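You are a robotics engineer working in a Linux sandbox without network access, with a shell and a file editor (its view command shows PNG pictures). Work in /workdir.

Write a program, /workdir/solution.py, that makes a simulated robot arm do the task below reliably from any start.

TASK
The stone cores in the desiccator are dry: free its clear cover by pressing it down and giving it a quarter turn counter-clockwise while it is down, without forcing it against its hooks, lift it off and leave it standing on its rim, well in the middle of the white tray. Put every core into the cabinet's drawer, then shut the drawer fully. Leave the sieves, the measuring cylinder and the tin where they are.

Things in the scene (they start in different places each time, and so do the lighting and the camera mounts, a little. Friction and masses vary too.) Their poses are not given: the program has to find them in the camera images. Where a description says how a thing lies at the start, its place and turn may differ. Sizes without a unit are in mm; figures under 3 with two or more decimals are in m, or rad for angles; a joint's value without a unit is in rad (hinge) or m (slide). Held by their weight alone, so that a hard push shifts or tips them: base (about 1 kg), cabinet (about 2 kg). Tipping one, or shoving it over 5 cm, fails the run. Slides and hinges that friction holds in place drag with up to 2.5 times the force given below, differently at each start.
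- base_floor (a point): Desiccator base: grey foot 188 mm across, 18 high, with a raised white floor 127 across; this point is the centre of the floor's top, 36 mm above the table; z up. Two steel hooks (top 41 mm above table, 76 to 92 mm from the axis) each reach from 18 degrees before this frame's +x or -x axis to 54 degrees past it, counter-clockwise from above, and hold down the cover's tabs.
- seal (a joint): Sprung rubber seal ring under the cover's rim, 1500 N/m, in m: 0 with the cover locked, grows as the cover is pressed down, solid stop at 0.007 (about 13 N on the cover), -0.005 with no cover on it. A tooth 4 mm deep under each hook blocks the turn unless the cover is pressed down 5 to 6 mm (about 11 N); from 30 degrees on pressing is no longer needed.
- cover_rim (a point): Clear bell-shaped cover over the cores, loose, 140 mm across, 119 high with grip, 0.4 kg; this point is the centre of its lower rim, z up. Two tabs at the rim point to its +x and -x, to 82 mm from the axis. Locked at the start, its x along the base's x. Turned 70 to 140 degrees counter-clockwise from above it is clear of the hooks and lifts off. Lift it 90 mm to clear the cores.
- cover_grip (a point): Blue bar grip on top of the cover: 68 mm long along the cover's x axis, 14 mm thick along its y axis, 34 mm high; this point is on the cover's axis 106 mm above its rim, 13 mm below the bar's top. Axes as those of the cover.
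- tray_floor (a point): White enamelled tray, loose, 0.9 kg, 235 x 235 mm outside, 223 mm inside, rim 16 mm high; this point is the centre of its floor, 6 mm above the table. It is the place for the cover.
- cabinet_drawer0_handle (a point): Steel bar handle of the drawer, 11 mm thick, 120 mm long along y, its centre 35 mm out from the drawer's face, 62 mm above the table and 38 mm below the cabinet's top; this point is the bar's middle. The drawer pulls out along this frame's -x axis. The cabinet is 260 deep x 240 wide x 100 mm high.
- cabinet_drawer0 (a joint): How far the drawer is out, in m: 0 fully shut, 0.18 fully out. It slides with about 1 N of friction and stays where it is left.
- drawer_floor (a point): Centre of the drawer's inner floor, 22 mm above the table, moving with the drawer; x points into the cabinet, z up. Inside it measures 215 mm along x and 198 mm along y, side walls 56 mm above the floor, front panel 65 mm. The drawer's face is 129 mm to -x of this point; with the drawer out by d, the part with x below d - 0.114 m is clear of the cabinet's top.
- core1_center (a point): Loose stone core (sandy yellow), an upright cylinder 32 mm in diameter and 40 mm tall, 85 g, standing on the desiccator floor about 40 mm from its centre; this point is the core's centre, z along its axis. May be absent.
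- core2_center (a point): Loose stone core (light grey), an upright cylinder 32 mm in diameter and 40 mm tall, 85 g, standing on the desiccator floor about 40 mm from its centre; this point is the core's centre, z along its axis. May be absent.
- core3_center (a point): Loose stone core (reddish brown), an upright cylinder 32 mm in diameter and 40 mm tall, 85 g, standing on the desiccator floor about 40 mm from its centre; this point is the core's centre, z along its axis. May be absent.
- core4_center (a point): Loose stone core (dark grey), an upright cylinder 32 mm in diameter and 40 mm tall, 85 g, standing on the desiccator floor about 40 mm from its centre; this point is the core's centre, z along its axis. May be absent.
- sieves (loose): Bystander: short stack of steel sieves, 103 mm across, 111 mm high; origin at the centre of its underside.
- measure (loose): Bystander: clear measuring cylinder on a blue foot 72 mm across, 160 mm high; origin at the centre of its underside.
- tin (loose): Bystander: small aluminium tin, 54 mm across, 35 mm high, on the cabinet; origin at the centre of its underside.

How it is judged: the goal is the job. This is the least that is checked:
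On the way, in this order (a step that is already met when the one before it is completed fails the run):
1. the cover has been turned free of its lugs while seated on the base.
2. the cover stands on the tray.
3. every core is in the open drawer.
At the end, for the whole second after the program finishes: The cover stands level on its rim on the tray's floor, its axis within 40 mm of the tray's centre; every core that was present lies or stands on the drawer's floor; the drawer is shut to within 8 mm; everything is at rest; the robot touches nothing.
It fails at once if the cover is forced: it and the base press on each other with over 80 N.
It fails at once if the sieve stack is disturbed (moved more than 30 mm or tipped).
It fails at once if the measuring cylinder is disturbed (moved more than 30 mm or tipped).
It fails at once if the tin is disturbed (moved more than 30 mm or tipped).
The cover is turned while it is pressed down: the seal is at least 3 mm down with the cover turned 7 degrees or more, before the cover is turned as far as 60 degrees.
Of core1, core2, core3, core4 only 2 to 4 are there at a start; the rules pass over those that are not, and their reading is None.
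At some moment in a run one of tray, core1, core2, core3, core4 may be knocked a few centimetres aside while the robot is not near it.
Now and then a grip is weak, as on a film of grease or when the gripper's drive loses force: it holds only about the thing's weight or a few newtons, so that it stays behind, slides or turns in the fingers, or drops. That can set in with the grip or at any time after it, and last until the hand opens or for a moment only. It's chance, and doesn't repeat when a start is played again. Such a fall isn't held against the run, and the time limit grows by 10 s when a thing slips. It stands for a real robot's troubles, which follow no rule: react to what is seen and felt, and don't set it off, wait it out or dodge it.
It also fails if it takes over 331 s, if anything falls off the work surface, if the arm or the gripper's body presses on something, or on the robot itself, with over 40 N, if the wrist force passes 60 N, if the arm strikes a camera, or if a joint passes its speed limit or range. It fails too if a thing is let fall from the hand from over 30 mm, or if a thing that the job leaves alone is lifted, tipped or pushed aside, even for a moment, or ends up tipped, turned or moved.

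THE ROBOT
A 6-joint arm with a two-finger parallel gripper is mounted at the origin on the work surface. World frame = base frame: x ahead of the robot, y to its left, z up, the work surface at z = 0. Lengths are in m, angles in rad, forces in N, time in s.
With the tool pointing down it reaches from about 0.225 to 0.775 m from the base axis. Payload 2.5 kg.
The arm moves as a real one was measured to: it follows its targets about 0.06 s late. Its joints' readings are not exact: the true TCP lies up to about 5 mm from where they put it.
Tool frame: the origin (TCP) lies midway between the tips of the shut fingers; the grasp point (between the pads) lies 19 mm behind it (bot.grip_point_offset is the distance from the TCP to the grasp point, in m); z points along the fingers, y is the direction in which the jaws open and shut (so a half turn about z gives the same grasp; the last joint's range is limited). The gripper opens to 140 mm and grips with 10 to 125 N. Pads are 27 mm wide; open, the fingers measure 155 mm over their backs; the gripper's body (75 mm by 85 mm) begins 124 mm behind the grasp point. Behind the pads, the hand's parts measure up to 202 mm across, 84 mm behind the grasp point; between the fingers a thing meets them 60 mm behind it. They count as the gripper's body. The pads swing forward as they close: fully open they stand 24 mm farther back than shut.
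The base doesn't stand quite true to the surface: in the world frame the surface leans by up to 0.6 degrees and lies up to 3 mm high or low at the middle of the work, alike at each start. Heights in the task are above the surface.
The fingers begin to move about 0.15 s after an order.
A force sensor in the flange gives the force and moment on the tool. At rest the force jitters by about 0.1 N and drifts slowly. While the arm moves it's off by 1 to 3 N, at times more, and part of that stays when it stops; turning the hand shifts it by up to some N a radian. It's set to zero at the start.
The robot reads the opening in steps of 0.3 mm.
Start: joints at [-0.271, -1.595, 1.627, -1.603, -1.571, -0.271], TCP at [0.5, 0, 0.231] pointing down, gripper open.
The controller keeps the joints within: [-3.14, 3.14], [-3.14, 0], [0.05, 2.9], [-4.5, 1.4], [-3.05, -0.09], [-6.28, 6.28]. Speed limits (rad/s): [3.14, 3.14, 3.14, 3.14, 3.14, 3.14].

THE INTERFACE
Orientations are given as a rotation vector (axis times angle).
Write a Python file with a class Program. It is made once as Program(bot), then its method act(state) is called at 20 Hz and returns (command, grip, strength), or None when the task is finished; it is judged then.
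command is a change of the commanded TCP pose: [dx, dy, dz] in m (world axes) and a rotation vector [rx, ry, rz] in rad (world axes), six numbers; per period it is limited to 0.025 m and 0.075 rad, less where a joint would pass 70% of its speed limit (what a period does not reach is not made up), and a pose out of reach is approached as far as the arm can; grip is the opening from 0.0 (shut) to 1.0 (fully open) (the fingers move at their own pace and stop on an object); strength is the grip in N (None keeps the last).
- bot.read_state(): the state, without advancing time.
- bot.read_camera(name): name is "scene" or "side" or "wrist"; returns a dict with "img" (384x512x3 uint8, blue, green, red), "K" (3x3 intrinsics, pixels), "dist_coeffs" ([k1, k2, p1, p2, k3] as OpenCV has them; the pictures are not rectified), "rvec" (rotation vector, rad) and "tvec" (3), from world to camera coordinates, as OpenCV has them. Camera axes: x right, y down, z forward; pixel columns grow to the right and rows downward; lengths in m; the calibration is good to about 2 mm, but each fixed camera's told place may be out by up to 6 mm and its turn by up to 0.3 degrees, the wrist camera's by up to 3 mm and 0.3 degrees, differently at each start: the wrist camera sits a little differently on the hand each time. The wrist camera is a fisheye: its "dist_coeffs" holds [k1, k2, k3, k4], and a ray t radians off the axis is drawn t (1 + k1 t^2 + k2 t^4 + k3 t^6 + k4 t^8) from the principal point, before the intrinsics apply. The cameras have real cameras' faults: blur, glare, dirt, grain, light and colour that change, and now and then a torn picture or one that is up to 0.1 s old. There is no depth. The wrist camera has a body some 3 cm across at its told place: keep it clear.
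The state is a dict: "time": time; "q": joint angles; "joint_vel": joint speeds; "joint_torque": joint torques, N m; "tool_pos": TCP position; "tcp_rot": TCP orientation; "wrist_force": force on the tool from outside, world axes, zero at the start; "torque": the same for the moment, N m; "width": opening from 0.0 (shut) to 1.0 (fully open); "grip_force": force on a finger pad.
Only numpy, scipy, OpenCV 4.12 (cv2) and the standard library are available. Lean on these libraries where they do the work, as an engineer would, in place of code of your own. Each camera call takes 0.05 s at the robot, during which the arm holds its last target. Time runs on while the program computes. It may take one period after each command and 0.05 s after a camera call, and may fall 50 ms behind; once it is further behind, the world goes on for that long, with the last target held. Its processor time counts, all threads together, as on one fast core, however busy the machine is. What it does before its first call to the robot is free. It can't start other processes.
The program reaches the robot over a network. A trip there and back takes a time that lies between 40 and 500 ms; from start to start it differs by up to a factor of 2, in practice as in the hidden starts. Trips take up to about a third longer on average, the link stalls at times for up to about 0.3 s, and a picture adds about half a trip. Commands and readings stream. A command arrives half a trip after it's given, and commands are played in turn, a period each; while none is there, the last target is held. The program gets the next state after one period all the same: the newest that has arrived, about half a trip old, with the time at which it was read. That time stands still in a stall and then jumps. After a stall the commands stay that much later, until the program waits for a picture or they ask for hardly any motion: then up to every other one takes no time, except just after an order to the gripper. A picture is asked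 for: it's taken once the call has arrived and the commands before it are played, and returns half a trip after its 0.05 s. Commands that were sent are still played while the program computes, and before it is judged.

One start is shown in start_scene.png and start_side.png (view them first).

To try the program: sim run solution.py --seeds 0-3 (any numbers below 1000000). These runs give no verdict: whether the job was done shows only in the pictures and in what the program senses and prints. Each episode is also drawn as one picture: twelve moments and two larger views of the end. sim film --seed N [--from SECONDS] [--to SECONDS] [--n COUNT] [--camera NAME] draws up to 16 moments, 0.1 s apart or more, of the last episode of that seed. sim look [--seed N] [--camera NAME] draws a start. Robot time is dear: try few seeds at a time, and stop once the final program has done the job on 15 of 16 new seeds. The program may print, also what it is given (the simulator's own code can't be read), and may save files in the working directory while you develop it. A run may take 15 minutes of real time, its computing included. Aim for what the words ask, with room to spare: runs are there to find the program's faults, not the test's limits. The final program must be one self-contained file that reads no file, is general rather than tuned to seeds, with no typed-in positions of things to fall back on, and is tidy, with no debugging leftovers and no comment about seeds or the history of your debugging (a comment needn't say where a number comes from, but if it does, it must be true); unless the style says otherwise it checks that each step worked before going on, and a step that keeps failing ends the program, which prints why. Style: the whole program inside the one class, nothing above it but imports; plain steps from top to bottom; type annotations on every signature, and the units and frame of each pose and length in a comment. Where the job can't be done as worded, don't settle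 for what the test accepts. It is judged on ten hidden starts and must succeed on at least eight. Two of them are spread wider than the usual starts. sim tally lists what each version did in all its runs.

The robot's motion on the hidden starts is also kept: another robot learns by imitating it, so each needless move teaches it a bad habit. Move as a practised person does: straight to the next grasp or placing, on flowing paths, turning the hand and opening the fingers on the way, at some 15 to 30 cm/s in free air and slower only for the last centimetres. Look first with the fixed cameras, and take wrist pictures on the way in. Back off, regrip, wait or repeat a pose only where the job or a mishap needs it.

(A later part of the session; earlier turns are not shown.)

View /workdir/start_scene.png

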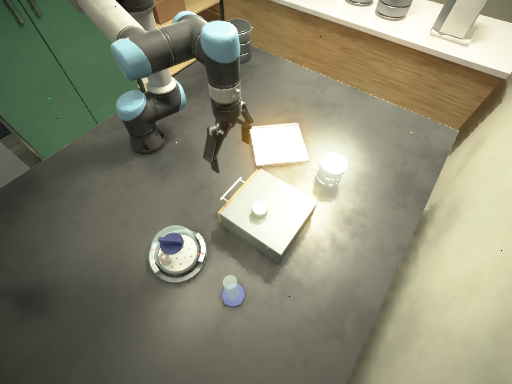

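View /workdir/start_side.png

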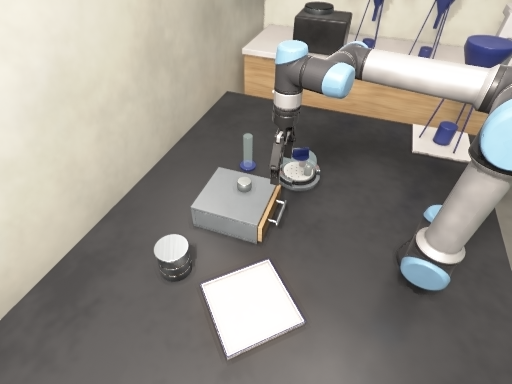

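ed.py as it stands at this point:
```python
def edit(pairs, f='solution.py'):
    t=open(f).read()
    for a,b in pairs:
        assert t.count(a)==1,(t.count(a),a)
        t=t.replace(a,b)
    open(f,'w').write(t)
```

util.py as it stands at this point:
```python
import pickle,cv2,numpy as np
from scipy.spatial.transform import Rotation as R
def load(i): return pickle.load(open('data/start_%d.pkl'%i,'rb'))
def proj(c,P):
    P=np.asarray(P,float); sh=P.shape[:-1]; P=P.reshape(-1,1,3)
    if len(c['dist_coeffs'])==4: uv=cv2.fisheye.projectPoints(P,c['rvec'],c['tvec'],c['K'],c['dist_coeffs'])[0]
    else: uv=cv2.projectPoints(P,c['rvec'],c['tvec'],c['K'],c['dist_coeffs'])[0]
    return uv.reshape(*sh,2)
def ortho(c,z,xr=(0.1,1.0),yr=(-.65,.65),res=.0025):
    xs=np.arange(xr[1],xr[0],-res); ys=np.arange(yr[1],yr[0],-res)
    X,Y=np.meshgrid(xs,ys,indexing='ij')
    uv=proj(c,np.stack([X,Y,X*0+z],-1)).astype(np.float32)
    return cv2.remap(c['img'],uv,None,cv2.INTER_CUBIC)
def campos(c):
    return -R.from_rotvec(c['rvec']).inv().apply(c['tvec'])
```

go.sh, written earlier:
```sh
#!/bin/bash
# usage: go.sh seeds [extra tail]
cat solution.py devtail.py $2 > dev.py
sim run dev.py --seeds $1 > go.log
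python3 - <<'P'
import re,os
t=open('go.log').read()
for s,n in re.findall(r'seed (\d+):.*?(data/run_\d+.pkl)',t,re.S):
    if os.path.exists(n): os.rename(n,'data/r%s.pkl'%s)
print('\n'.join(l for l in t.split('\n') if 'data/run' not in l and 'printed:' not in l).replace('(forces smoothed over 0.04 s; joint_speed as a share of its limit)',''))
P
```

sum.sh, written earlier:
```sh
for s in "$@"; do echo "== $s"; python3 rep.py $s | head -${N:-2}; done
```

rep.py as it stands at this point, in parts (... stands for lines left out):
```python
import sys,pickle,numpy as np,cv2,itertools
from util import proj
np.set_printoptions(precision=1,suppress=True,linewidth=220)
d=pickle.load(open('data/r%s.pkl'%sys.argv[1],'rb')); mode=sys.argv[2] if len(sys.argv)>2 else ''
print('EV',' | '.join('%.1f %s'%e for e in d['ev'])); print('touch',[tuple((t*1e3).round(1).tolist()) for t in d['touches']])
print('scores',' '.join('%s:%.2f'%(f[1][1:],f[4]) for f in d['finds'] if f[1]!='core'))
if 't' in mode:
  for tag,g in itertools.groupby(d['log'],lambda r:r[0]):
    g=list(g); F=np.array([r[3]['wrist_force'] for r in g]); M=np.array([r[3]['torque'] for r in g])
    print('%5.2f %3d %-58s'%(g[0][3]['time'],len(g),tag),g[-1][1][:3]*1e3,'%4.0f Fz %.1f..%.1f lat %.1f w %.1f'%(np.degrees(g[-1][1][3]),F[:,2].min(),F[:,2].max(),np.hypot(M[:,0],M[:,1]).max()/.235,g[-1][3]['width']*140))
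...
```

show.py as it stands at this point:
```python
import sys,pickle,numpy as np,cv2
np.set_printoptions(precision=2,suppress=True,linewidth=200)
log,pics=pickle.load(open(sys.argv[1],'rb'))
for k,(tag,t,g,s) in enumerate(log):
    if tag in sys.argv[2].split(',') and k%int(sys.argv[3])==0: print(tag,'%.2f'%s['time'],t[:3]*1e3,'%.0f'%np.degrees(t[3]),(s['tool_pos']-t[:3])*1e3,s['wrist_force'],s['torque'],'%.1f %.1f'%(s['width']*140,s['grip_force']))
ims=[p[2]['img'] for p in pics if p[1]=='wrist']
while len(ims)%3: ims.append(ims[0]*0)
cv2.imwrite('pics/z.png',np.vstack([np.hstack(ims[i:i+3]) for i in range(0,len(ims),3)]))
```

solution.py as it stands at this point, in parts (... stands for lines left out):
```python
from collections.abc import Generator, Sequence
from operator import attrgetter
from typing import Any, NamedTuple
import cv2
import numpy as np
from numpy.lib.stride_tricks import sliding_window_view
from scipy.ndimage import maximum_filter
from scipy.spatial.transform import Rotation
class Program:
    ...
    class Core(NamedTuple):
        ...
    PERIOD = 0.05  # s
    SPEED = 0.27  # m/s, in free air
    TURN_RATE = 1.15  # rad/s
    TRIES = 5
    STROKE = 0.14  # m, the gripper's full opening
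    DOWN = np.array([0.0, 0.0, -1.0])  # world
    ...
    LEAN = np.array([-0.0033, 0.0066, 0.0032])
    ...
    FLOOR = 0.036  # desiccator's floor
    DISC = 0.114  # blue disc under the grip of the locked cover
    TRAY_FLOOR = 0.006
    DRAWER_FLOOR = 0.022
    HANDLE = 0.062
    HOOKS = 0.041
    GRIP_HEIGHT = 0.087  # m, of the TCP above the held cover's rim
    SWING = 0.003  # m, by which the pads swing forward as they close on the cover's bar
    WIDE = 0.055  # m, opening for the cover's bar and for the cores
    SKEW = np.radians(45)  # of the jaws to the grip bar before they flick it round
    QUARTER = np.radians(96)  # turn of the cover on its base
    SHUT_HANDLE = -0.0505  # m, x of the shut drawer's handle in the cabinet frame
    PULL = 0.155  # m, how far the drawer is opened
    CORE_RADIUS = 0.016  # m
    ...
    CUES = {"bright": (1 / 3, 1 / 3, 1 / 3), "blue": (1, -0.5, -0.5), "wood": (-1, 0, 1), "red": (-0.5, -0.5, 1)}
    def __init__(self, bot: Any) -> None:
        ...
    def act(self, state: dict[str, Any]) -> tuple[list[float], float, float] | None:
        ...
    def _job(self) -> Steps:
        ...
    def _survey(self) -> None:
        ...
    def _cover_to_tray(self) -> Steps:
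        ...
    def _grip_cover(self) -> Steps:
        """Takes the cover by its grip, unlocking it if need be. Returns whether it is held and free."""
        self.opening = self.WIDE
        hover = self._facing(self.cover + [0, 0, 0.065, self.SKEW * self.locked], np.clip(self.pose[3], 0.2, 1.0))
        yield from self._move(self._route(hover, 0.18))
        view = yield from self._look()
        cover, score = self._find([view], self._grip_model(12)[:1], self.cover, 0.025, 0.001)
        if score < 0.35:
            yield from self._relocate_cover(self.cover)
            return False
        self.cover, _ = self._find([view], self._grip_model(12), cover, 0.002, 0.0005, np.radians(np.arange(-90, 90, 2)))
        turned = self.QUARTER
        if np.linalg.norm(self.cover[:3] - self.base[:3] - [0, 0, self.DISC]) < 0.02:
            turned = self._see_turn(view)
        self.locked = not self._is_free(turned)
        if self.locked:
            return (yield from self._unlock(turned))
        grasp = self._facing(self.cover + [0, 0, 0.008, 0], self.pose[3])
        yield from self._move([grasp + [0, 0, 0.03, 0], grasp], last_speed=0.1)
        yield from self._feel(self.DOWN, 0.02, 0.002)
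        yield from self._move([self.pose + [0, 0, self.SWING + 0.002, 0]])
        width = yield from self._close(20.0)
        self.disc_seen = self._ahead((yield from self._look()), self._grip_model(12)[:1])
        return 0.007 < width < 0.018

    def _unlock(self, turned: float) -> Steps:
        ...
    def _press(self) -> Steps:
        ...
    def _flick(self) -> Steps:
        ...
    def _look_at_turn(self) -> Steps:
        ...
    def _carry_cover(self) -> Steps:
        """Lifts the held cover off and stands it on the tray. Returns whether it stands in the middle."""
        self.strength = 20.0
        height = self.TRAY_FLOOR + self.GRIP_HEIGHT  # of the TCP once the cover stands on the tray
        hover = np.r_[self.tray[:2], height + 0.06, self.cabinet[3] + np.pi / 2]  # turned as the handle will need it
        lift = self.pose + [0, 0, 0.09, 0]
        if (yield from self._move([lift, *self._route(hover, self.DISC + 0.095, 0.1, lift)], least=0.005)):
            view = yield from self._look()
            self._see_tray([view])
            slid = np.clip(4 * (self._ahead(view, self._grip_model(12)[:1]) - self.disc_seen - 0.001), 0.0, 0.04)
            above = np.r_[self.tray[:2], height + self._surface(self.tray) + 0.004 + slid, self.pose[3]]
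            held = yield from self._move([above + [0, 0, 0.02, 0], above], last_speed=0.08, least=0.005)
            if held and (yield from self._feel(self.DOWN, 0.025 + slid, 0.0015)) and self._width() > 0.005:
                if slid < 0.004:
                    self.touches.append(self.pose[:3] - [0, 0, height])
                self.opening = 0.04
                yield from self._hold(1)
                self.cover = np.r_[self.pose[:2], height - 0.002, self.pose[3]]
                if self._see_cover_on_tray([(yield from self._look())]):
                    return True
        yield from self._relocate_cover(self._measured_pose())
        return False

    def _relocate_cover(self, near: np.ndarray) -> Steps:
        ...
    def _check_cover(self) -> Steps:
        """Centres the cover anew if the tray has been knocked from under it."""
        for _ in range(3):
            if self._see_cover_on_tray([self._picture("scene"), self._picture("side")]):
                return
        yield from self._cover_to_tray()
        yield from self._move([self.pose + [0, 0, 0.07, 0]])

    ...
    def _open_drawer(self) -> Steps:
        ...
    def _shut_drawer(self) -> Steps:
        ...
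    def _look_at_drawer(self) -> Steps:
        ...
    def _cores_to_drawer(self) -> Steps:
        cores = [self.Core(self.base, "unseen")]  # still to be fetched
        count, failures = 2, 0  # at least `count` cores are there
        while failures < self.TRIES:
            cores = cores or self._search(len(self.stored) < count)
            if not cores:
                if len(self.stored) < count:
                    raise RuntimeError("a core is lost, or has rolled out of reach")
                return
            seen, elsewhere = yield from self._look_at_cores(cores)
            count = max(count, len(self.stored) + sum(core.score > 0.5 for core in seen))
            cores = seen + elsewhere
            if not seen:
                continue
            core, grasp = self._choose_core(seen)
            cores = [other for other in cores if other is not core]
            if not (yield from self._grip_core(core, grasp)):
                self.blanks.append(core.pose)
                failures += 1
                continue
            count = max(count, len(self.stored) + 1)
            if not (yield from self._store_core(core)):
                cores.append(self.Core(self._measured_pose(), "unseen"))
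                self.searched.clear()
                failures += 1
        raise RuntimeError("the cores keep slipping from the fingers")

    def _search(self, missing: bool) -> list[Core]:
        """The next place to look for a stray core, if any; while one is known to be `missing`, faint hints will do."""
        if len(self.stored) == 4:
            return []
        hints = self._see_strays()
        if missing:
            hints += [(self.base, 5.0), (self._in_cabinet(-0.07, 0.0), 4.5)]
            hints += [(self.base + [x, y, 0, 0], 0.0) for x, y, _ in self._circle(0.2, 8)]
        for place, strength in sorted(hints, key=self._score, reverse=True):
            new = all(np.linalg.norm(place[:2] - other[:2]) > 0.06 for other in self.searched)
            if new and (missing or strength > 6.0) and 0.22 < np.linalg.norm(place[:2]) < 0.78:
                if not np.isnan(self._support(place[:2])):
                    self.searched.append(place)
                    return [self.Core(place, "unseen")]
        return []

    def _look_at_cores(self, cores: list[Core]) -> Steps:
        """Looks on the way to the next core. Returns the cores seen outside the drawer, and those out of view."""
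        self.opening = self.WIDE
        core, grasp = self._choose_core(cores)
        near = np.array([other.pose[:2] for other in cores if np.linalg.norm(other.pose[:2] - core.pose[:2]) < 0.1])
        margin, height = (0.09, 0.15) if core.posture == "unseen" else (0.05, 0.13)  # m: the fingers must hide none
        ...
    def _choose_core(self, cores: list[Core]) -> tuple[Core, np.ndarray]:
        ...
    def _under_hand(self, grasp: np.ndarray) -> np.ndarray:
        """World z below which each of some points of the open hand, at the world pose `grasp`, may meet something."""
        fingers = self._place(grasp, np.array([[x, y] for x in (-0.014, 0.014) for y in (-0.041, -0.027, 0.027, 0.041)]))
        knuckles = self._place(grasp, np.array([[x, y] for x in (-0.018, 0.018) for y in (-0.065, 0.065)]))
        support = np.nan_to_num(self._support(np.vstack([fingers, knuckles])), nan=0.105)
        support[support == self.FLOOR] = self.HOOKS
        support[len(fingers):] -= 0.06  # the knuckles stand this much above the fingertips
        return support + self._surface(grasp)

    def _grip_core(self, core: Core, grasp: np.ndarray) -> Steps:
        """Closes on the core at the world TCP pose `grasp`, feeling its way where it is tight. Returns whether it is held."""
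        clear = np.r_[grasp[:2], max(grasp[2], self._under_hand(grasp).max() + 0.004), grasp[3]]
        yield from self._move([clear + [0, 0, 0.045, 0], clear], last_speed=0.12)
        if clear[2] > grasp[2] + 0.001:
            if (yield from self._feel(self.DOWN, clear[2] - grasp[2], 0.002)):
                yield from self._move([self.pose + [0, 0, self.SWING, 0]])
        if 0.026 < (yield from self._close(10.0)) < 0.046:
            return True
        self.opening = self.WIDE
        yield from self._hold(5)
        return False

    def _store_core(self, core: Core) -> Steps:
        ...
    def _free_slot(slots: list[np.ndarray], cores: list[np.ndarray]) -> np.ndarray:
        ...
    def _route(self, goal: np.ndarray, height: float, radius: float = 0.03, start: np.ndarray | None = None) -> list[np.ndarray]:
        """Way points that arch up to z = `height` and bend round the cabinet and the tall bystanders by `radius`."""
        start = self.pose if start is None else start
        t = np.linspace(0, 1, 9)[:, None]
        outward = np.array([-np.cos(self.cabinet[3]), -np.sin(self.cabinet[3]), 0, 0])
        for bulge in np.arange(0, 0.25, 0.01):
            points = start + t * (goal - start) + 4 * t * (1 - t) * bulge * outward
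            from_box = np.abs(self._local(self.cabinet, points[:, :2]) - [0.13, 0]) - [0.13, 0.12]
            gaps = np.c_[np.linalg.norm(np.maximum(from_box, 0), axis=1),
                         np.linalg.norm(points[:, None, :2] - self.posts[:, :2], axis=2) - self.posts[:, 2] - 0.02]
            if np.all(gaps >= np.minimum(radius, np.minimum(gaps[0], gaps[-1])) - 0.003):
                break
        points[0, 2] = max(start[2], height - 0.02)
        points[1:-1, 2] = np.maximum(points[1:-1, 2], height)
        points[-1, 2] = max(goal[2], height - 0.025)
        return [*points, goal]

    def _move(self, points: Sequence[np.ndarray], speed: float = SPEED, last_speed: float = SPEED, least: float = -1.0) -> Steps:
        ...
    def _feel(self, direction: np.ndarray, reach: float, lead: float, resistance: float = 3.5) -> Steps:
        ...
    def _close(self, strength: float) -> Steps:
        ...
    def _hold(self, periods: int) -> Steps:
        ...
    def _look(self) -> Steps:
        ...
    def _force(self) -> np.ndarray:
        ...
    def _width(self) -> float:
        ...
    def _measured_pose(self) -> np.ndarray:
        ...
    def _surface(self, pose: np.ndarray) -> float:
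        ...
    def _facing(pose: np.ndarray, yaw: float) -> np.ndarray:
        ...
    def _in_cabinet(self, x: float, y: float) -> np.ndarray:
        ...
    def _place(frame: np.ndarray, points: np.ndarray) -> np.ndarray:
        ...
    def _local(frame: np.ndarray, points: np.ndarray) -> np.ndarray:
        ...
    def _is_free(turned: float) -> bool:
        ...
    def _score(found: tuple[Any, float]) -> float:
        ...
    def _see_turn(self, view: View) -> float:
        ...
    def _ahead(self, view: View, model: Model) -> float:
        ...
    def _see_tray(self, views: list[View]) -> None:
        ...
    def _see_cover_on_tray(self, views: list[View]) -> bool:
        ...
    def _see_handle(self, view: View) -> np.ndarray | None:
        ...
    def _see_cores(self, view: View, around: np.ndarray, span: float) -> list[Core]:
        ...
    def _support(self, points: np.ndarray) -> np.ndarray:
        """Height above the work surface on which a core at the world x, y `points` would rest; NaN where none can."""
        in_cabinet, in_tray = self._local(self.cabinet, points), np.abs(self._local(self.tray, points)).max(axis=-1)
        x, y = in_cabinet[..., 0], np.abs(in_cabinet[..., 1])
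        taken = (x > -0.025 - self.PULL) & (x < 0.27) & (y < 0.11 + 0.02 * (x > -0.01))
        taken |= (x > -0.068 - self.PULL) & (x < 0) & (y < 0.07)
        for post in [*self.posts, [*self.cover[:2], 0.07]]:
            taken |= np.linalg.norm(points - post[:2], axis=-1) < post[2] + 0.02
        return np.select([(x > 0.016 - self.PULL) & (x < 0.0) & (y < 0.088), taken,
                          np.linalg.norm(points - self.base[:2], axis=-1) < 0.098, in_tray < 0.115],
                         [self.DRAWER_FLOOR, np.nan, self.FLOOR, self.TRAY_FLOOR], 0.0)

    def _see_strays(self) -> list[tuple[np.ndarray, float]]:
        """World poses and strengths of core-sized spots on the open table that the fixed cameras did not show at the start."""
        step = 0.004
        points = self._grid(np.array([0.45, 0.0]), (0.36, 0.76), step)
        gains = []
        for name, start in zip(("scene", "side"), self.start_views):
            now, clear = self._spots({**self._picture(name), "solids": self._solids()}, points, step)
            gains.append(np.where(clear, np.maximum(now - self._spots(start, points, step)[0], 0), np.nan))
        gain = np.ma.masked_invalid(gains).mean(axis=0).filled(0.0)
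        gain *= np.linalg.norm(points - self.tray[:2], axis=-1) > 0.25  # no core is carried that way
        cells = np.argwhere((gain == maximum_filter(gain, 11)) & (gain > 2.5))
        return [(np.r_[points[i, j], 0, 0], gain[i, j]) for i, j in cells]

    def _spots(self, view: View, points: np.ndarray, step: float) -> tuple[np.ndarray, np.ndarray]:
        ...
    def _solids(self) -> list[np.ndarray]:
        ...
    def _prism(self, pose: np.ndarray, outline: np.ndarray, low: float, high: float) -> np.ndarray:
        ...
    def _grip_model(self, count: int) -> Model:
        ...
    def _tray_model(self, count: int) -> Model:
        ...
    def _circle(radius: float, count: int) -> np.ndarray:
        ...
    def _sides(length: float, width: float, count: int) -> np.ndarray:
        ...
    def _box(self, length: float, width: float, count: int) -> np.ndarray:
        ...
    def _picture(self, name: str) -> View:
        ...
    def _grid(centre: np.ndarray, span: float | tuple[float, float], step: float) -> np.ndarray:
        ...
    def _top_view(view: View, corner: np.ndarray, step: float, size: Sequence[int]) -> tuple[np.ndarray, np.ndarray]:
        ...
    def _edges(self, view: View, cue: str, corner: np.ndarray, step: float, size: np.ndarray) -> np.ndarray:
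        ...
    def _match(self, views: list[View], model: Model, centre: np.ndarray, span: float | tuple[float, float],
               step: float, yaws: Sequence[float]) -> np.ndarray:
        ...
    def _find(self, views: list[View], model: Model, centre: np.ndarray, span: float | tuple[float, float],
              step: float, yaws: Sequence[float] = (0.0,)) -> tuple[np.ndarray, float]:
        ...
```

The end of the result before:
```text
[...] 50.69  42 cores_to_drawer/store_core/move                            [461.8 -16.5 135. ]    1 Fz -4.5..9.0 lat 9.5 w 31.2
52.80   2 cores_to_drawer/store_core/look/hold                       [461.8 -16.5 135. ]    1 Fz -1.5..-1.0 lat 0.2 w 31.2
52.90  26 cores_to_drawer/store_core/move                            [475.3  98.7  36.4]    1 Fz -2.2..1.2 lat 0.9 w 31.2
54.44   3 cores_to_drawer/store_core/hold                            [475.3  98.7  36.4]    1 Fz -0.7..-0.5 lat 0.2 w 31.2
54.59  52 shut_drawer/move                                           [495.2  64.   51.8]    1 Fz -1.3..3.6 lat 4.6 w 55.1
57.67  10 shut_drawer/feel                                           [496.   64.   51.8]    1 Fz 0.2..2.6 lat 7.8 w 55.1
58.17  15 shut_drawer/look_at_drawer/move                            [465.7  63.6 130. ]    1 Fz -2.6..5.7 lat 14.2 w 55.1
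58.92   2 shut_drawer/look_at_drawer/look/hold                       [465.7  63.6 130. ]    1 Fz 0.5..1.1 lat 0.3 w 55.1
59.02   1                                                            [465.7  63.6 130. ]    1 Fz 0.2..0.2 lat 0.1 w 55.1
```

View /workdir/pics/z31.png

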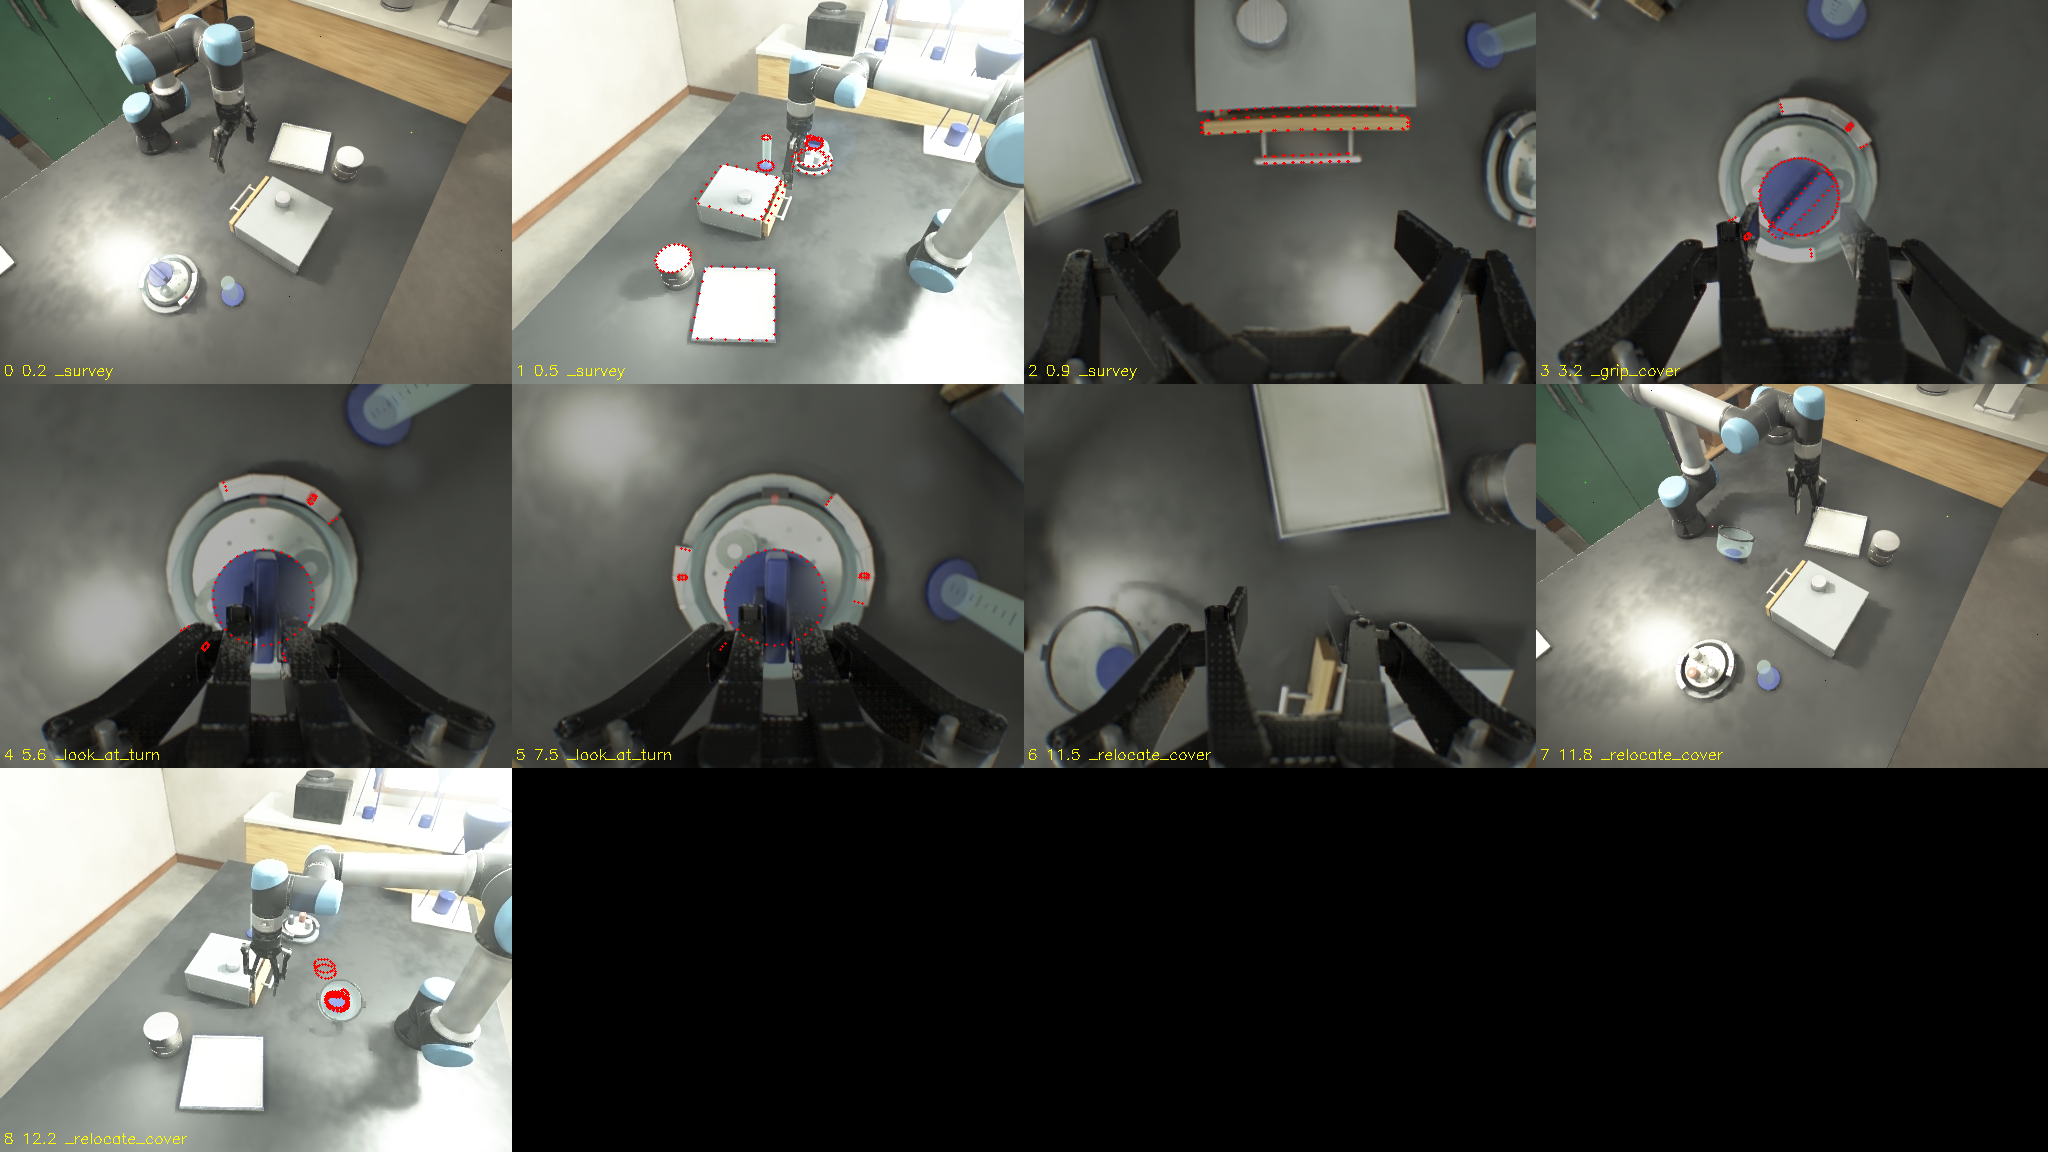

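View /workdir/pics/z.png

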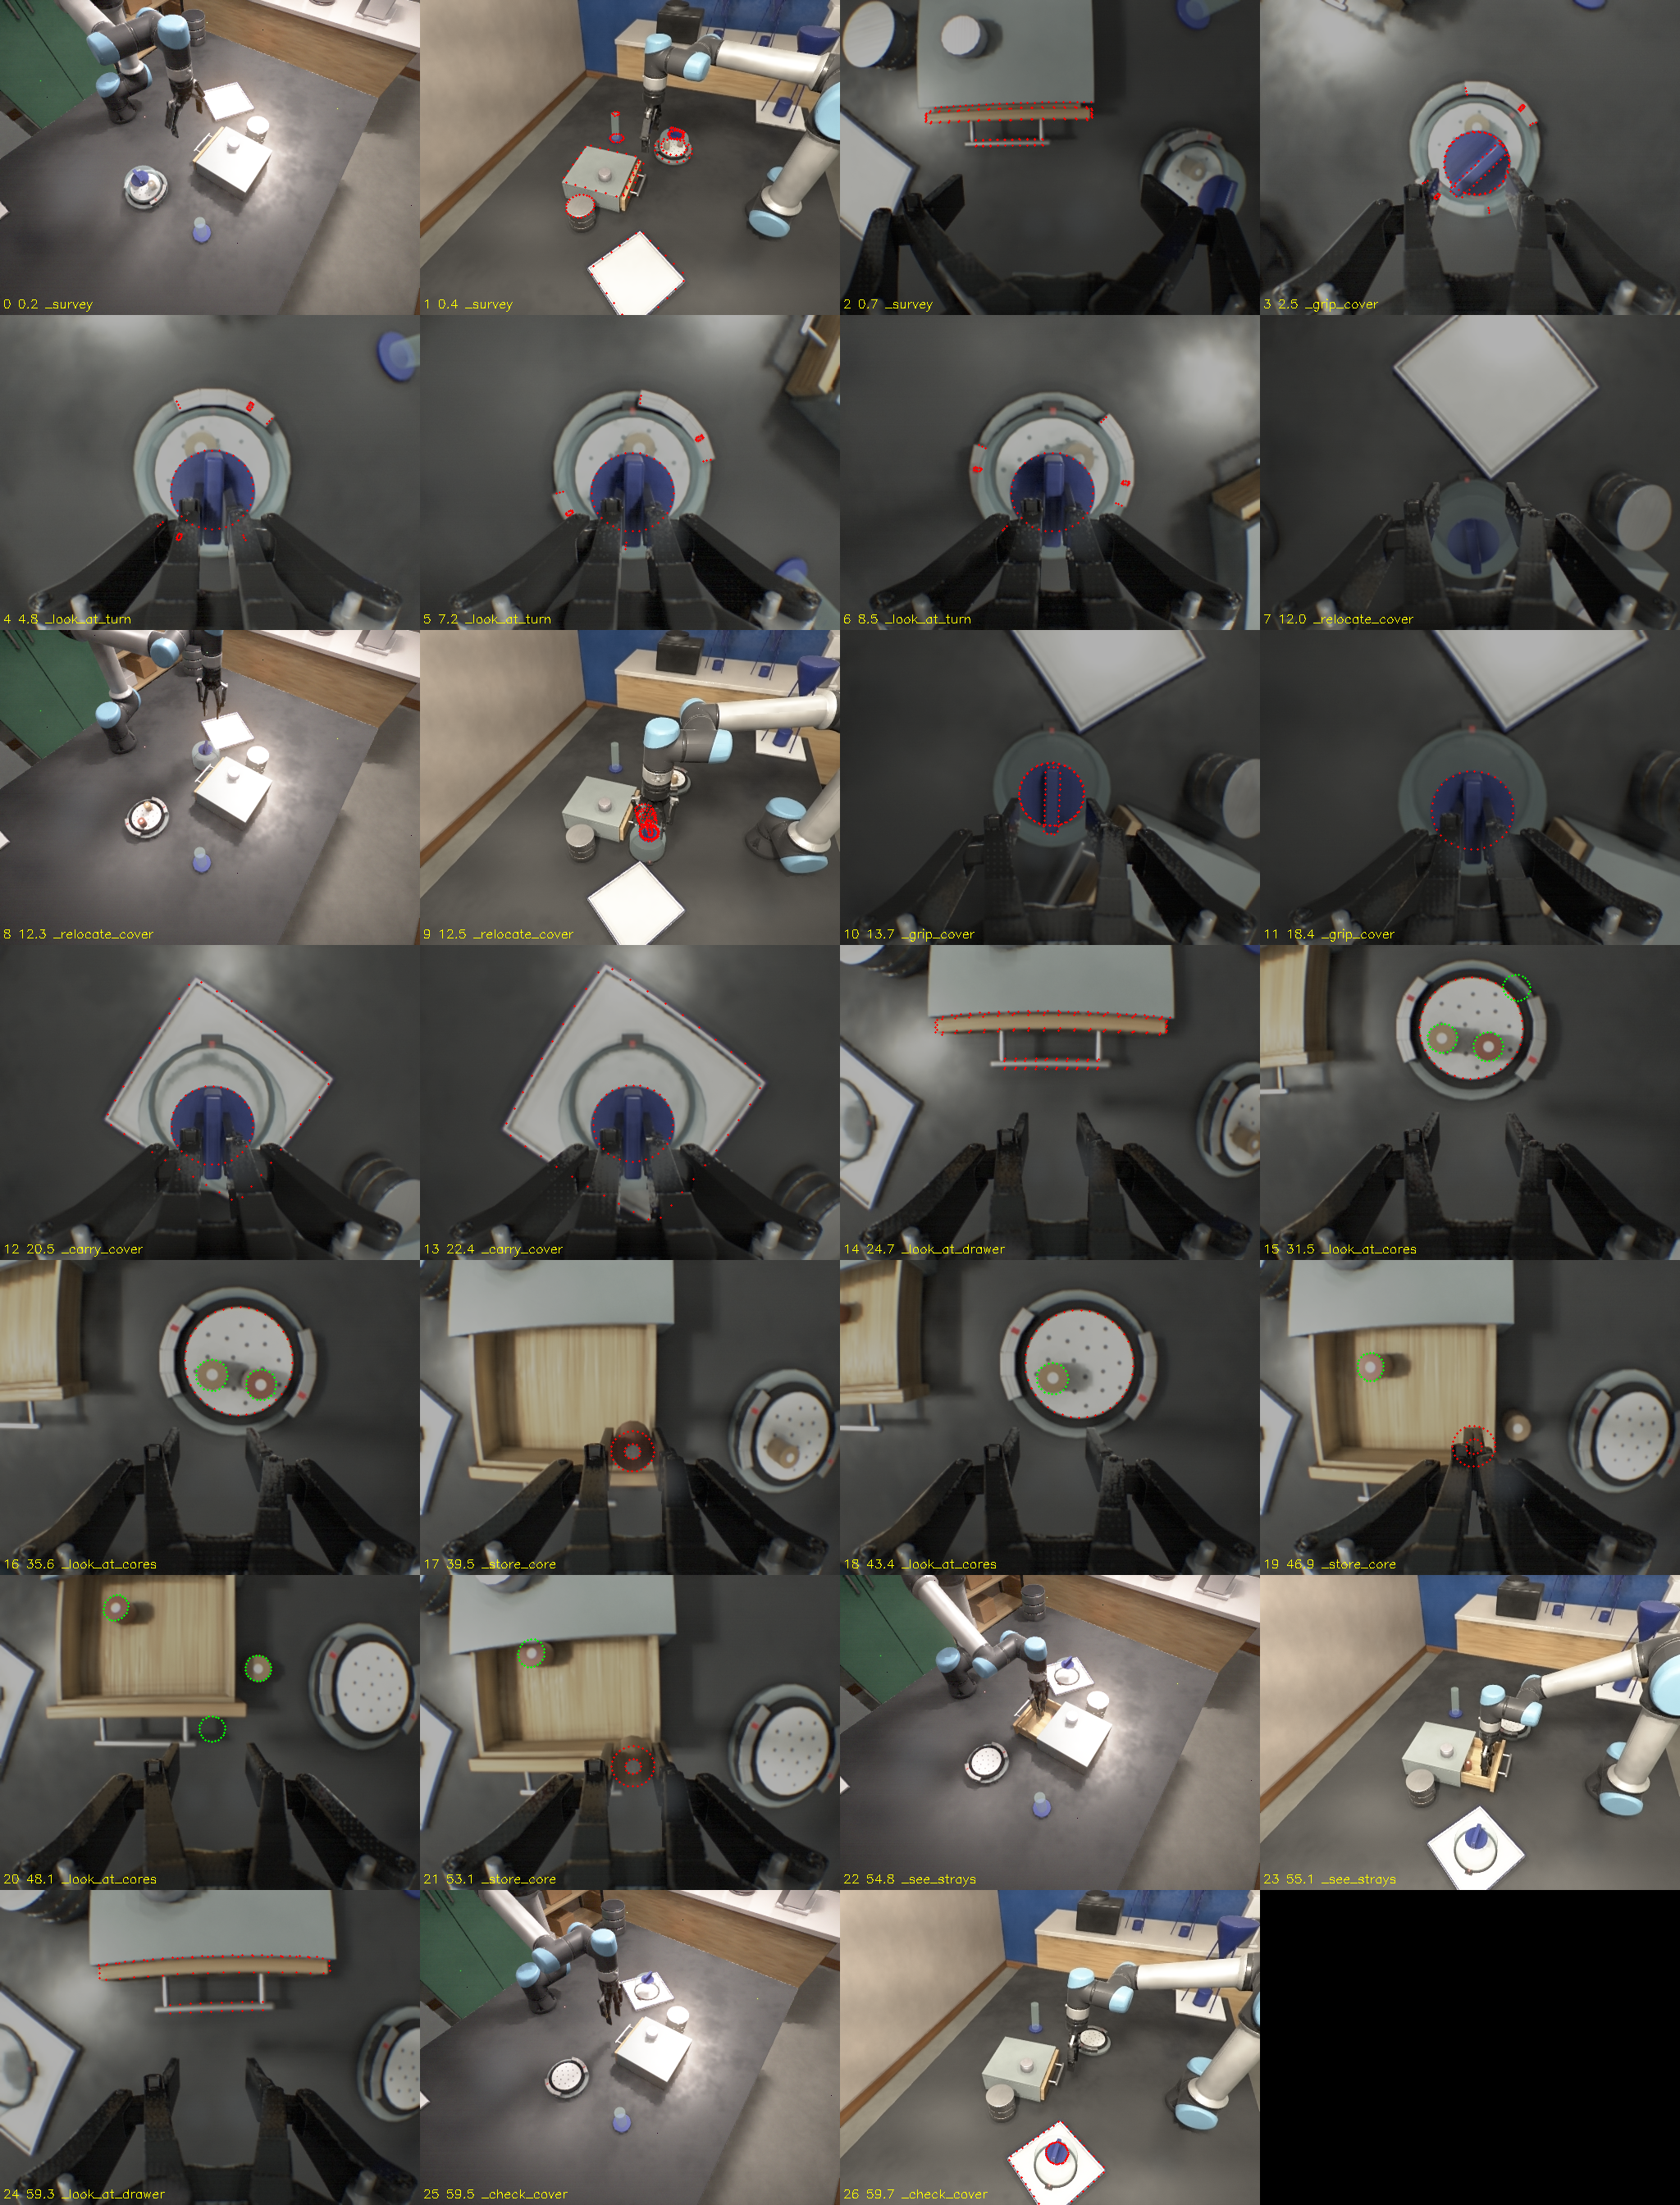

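```bash
cd /workdir && python3 - <<'P'
from ed import edit
edit([
('''        yield from self._feel(self.DOWN, 0.02, 0.002)
        yield from self._move([self.pose + [0, 0, self.SWING + 0.002, 0]])
''','''        yield from self._feel(self.DOWN, 0.02, 0.0015)
        yield self.pose + [0, 0, self.SWING, 0]
'''),
("grasp = self._facing(self.cover + [0, 0, 0.008, 0], self.pose[3])","grasp = self._facing(self.cover + [0, 0, 0.005, 0], self.pose[3])"),
("lift = self.pose + [0, 0, 0.09, 0]","lift = self.pose + [0, 0, 0.1, 0]"),
("self._route(hover, self.DISC + 0.095, 0.1, lift)","self._route(hover, hover[2], 0.095, lift)"),
('''            from_box = np.abs(self._local(self.cabinet, points[:, :2]) - [0.13, 0]) - [0.13, 0.12]
            gaps = np.c_[np.linalg.norm(np.maximum(from_box, 0), axis=1),
''','''            from_boxes = np.abs(self._local(self.cabinet, points[:, None, :2]) - boxes[:, :2]) - boxes[:, 2:]
            gaps = np.c_[np.linalg.norm(np.maximum(from_boxes, 0), axis=2),
'''),
('''        for bulge in np.arange(0, 0.25, 0.01):
''','''        boxes = np.array([[0.13, 0, 0.13, 0.12]])  # cabinet frame: x and y of the middle, half length and half width
        if radius > 0.05:  # a falling cover that struck the handle would overturn
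            boxes = np.array([[0.12, 0, 0.14, 0.12], [0, 0, 0.065, 0.06]])
        for bulge in np.arange(0, 0.25, 0.01):
'''),
('''        taken |= (x > -0.068 - self.PULL) & (x < 0) & (y < 0.07)
''','''        taken |= (np.abs(x + 0.008 + self.PULL) < 0.017) & (y < 0.125)  # the drawer's front panel
        taken |= (x > -0.068 - self.PULL) & (x < 0) & (y < 0.07)  # its handle
'''),
("for x in (-0.018, 0.018) for y in (-0.065, 0.065)]","for x in (-0.021, 0.021) for y in (-0.07, -0.05, 0.05, 0.07)]"),
('''        yield from self._move([clear + [0, 0, 0.045, 0], clear], last_speed=0.12)
''','''        above = np.r_[clear[:2], max(clear[2] + 0.045, 0.09 if self._support(grasp[:2]) == self.FLOOR else 0.12), clear[3]]
        yield from self._move([above, clear + [0, 0, 0.035, 0], clear], last_speed=0.12)
'''),
])
P
cat > t8.py <<'P'
from util import *; import glob,sys
from solution import Program
class B:
    def read_state(s): return dict(tool_pos=np.zeros(3),tcp_rot=[np.pi,0,0])
    def read_camera(s,n): return s.q.pop(0)
rows=[]
for sd in sys.argv[1:]:
    d=pickle.load(open('data/r%s.pkl'%sd,'rb')); b=B(); P=Program(b); b.q=[p[2] for p in d['pics'][:3]]; P.pose=d['pics'][0][3]; P._survey()
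    ps=[p for p in d['pics'] if p[1]=='_see_strays'][:2]
    if not ps: continue
    for f in d['finds']:
        if f[1]=='_look_at_cores': P.base=f[3]
        if f[1]=='_see_cover_on_tray': P.cover=f[3]
    P.pose=ps[0][3]; b.q=[p[2] for p in ps]; r=P._see_strays(); print(sd,[(p[:2].round(2).tolist(),round(g,1)) for p,g in r])
    pts=P._grid(np.array([.45,0]),(.36,.76),.004); row=[]
    for p in ps:
        b.q=[p[2]]; v=P._picture(''); v['solids']=P._solids(); im,_=P._top_view(v,np.r_[pts[0,0],.02],.004,pts.shape[:2]); sp,cl=P._spots(v,pts,.004)
        im=np.clip((np.exp(im)-15)*1.5,0,255).astype(np.uint8); im[~cl,1]//=2; im=cv2.resize(im,None,fx=2.5,fy=2.5)
        for q,g in r: u=((q[:2]-pts[0,0])/.004*2.5).astype(int)[::-1].tolist(); cv2.circle(im,u,14,(0,255,255)); cv2.putText(im,'%.1f'%g,(u[0]+12,u[1]),0,.5,(0,255,255))
        row.append(im)
    rows.append(np.hstack(row))
cv2.imwrite('pics/z.png',np.vstack(rows))
P
python3 t8.py 32 11 30
```

View /workdir/pics/z.png

```text
32 [([0.43, -0.09], np.float64(4.0)), ([0.45, -0.37], np.float64(4.1)), ([0.45, -0.09], np.float64(2.9)), ([0.56, -0.1], np.float64(5.7)), ([0.6, -0.12], np.float64(3.2))]
11 [([0.13, 0.25], np.float64(2.8)), ([0.43, 0.0], np.float64(3.7)), ([0.47, 0.02], np.float64(3.5)), ([0.58, 0.32], np.float64(7.9))]
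30 [([0.41, -0.76], np.float64(3.6)), ([0.49, 0.08], np.float64(3.6)), ([0.62, 0.12], np.float64(3.8)), ([0.75, -0.21], np.float64(2.7))]
```

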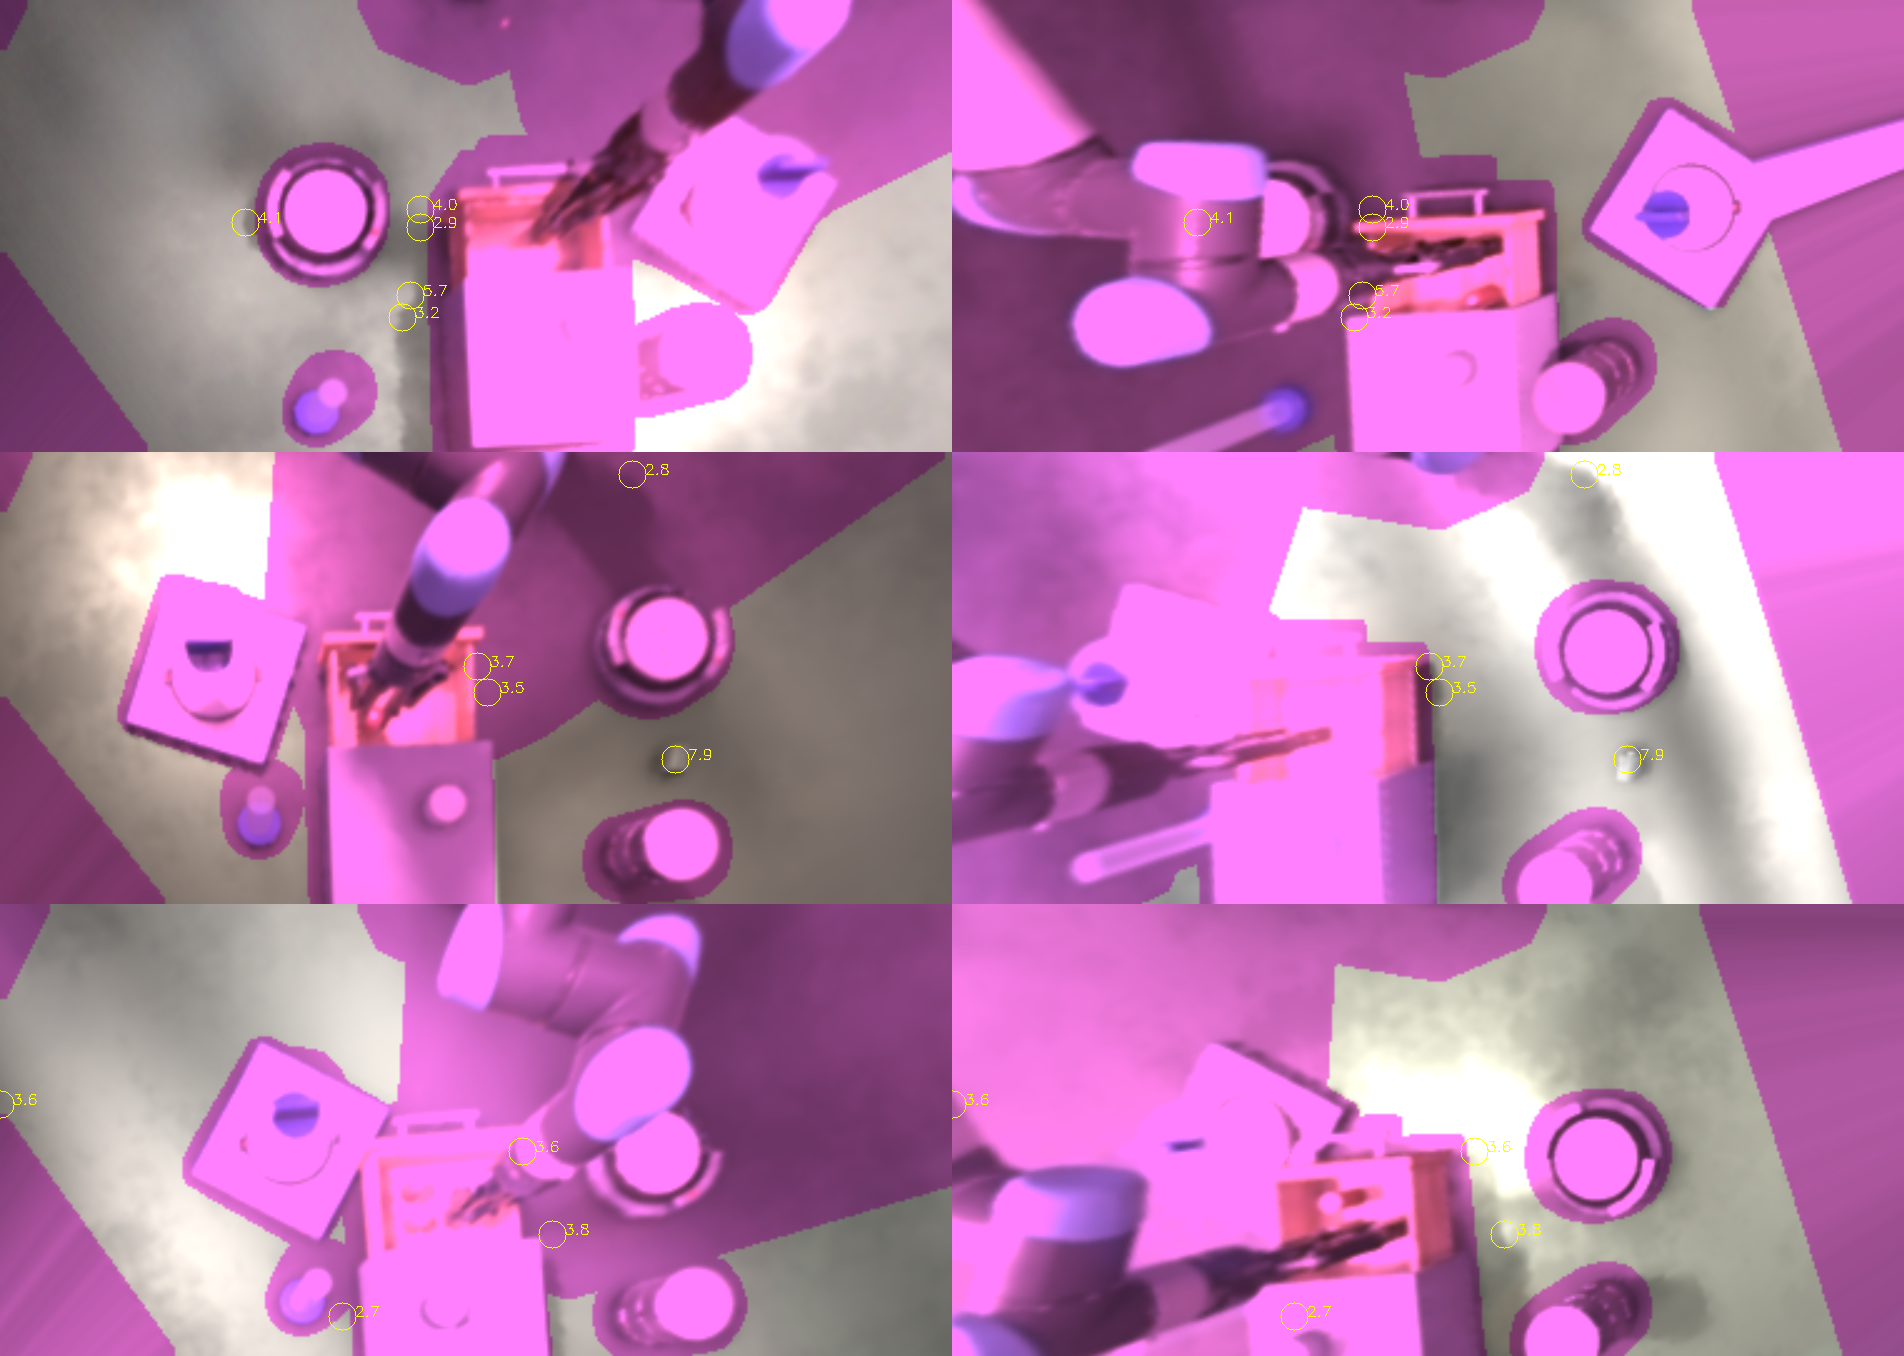

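```bash
cd /workdir && python3 - <<'P'
from ed import edit
edit([
('''        gains = []
''','''        gain, witnesses = 0.0, 0
'''),
('''            gains.append(np.where(clear, np.maximum(now - self._spots(start, points, step)[0], 0), np.nan))
        gain = np.ma.masked_invalid(gains).mean(axis=0).filled(0.0)
''','''            gain += clear * np.maximum(now - self._spots(start, points, step)[0], 0)
            witnesses += clear
        gain *= 1.5 / (witnesses + 1)  # what only one camera can see counts for less
'''),
("(gain > 2.5)","(gain > 2.2)"),
])
P
python3 t8.py 32 11 30; ./go.sh 40-45 | grep -v drawn; N=2 bash sum.sh 40 41 42 43 44 45
```

```text
32 [([0.43, -0.09], np.float32(3.0)), ([0.45, -0.37], np.float32(3.1)), ([0.45, -0.09], np.float32(2.2)), ([0.56, -0.1], np.float32(4.3)), ([0.6, -0.12], np.float32(2.4))]
11 [([0.43, 0.0], np.float32(2.7)), ([0.47, 0.02], np.float32(2.6)), ([0.58, 0.32], np.float32(7.9))]
30 [([0.41, -0.76], np.float32(2.7)), ([0.49, 0.08], np.float32(2.7)), ([0.62, 0.12], np.float32(2.8))]
seed 40: ran (54.58 s, 0.5 s of it while the program computed)
  peaks : {'wrist_N': 28.3, 'joint_speed': 0.48}
    Done.
seed 41: ran (68.58 s, 0.59 s of it while the program computed)
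  peaks : {'wrist_N': 12.33, 'joint_speed': 0.56}
    Done.
seed 42: ran (39.0 s, 0.23 s of it while the program computed)
  peaks : {'wrist_N': 11.8, 'joint_speed': 0.52}
    Done.
seed 43: ran (44.88 s, 0.41 s of it while the program computed)
  peaks : {'wrist_N': 10.53, 'joint_speed': 0.53}
    Done.
seed 44: ran (42.18 s, 0.53 s of it while the program computed)
  peaks : {'wrist_N': 13.95, 'joint_speed': 0.5}
    Done.
seed 45: ran (46.6 s, 0.38 s of it while the program computed)
  peaks : {'wrist_N': 12.86, 'joint_speed': 0.51}
    Done.
6 run

== 40
EV 0.6 out -0.8 | 2.6 turn -2 | 4.9 turn 48 | 6.4 turn 96 | 9.9 ah 2.6 ds 1.8 | 11.8 ontray True 2.8 | 18.7 cores u83,u83,u76,u73,u35,u33 | 22.5 cores  | 22.5 ah 1.1 | 26.3 cores u79,u76,u33,u32 | 29.5 cores u73,l61 | 29.5 ah 0.6 | 33.1 cores u75 | 36.3 cores u74,u73,l61 | 36.3 ah 0.1 | 38.0 strays (0.41 -0.00)2.6,(0.49 -0.20)2.9,(0.51 -0.48)11.0 | 40.7 cores i66 | 45.0 cores u74,u73,u62,l62,l45 | 52.8 out -0.8 | 53.2 ontray True 7.2
touch [(512.0, -345.5, -3.6), (380.0, 292.0, 0.8)]
== 41
EV 0.7 out 8.6 | 3.1 turn -5 | 5.4 turn 44 | 7.0 turn 100 | 10.3 turn 97 | 15.3 ah 0.3 ds -1.5 | 19.1 ah 0.5 ds 0.3 | 21.1 ontray True 0.0 | 23.6 out -2.2 | 30.4 cores u86,u80,u71,u68,u33 | 34.1 cores l36 | 34.1 ah -3.0 | 38.0 cores u86,u79,u74,u37,u33 | 41.8 cores u83,u81,u77,u35 | 45.2 cores u70,l38 | 45.2 ah -3.0 | 49.1 cores u83,u73 | 52.5 cores u75,u70,l39 | 52.5 ah -1.0 | 56.1 cores u78 | 59.8 cores u76,u75,u70 | 59.8 ah -2.0 | 66.7 out -0.2 | 67.2 ontray True 2.8
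touch [(416.0, 415.0, 1.5), (472.0, -284.0, -3.1)]
== 42
EV 0.6 out 1.8 | 2.6 turn -2 | 4.8 turn 40 | 6.5 turn 94 | 10.3 ah -3.5 ds -3.5 | 12.2 ontray True 2.8 | 19.1 cores u76,u71 | 22.9 cores  | 22.9 ah -1.5 | 27.3 cores u78 | 31.2 cores u73 | 31.2 ah -0.5 | 33.1 strays (0.42 0.33)2.2 | 37.3 out -0.2 | 37.6 ontray True 8.2
touch [(536.5, 335.0, 0.7), (528.0, -390.0, -3.5)]
== 43
EV 0.6 out 3.5 | 2.7 turn -4 | 4.8 turn 38 | 6.5 turn 97 | 9.9 ah -1.5 ds -1.8 | 11.9 ontray True 2.0 | 18.6 cores u88,u76,u70,u34 | 22.1 cores  | 22.1 ah -2.5 | 26.1 cores u87,u76,u35 | 29.4 cores u72 | 29.4 ah -1.5 | 33.4 cores u76,u33 | 36.9 cores u70,u63 | 36.9 ah -1.5 | 38.6 strays  | 43.0 out -0.4 | 43.5 ontray True 2.8
touch [(478.5, 337.5, 1.1), (542.0, -282.0, -2.9)]
== 44
EV 0.8 out 2.3 | 2.9 turn -3 | 5.5 turn 38 | 7.2 turn 92 | 10.2 ah -2.8 ds -3.3 | 12.2 ontray True 4.5 | 18.9 cores u87,u79,u32 | 22.6 cores  | 22.6 ah -0.9 | 26.4 cores u87 | 29.9 cores u88,u33 | 33.3 cores u73 | 33.3 ah -0.8 | 35.2 strays (0.41 0.08)3.4,(0.44 0.11)3.7 | 40.3 out -1.1 | 40.8 ontray True 4.0
touch [(394.0, 259.5, 0.1), (494.0, -218.0, -2.8)]
== 45
EV 0.9 out 8.4 | 3.2 turn -8 | 5.5 turn 37 | 7.3 turn 94 | 10.9 ah -2.5 ds -3.5 | 12.9 ontray True 2.0 | 19.9 cores u86,u85,u77,u32 | 23.5 cores  | 23.5 ah 0.0 | 27.3 cores u90,u83,u36 | 30.6 cores u64 | 30.6 ah -0.5 | 34.2 cores u85 | 37.4 cores u75,u69 | 37.4 ah -1.5 | 39.2 strays (0.22 -0.02)2.3,(0.59 0.42)4.3 | 44.7 out -1.0 | 45.2 ontray True 4.5
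touch [(509.5, 353.0, 0.8), (548.0, -298.0, -3.1)]
```

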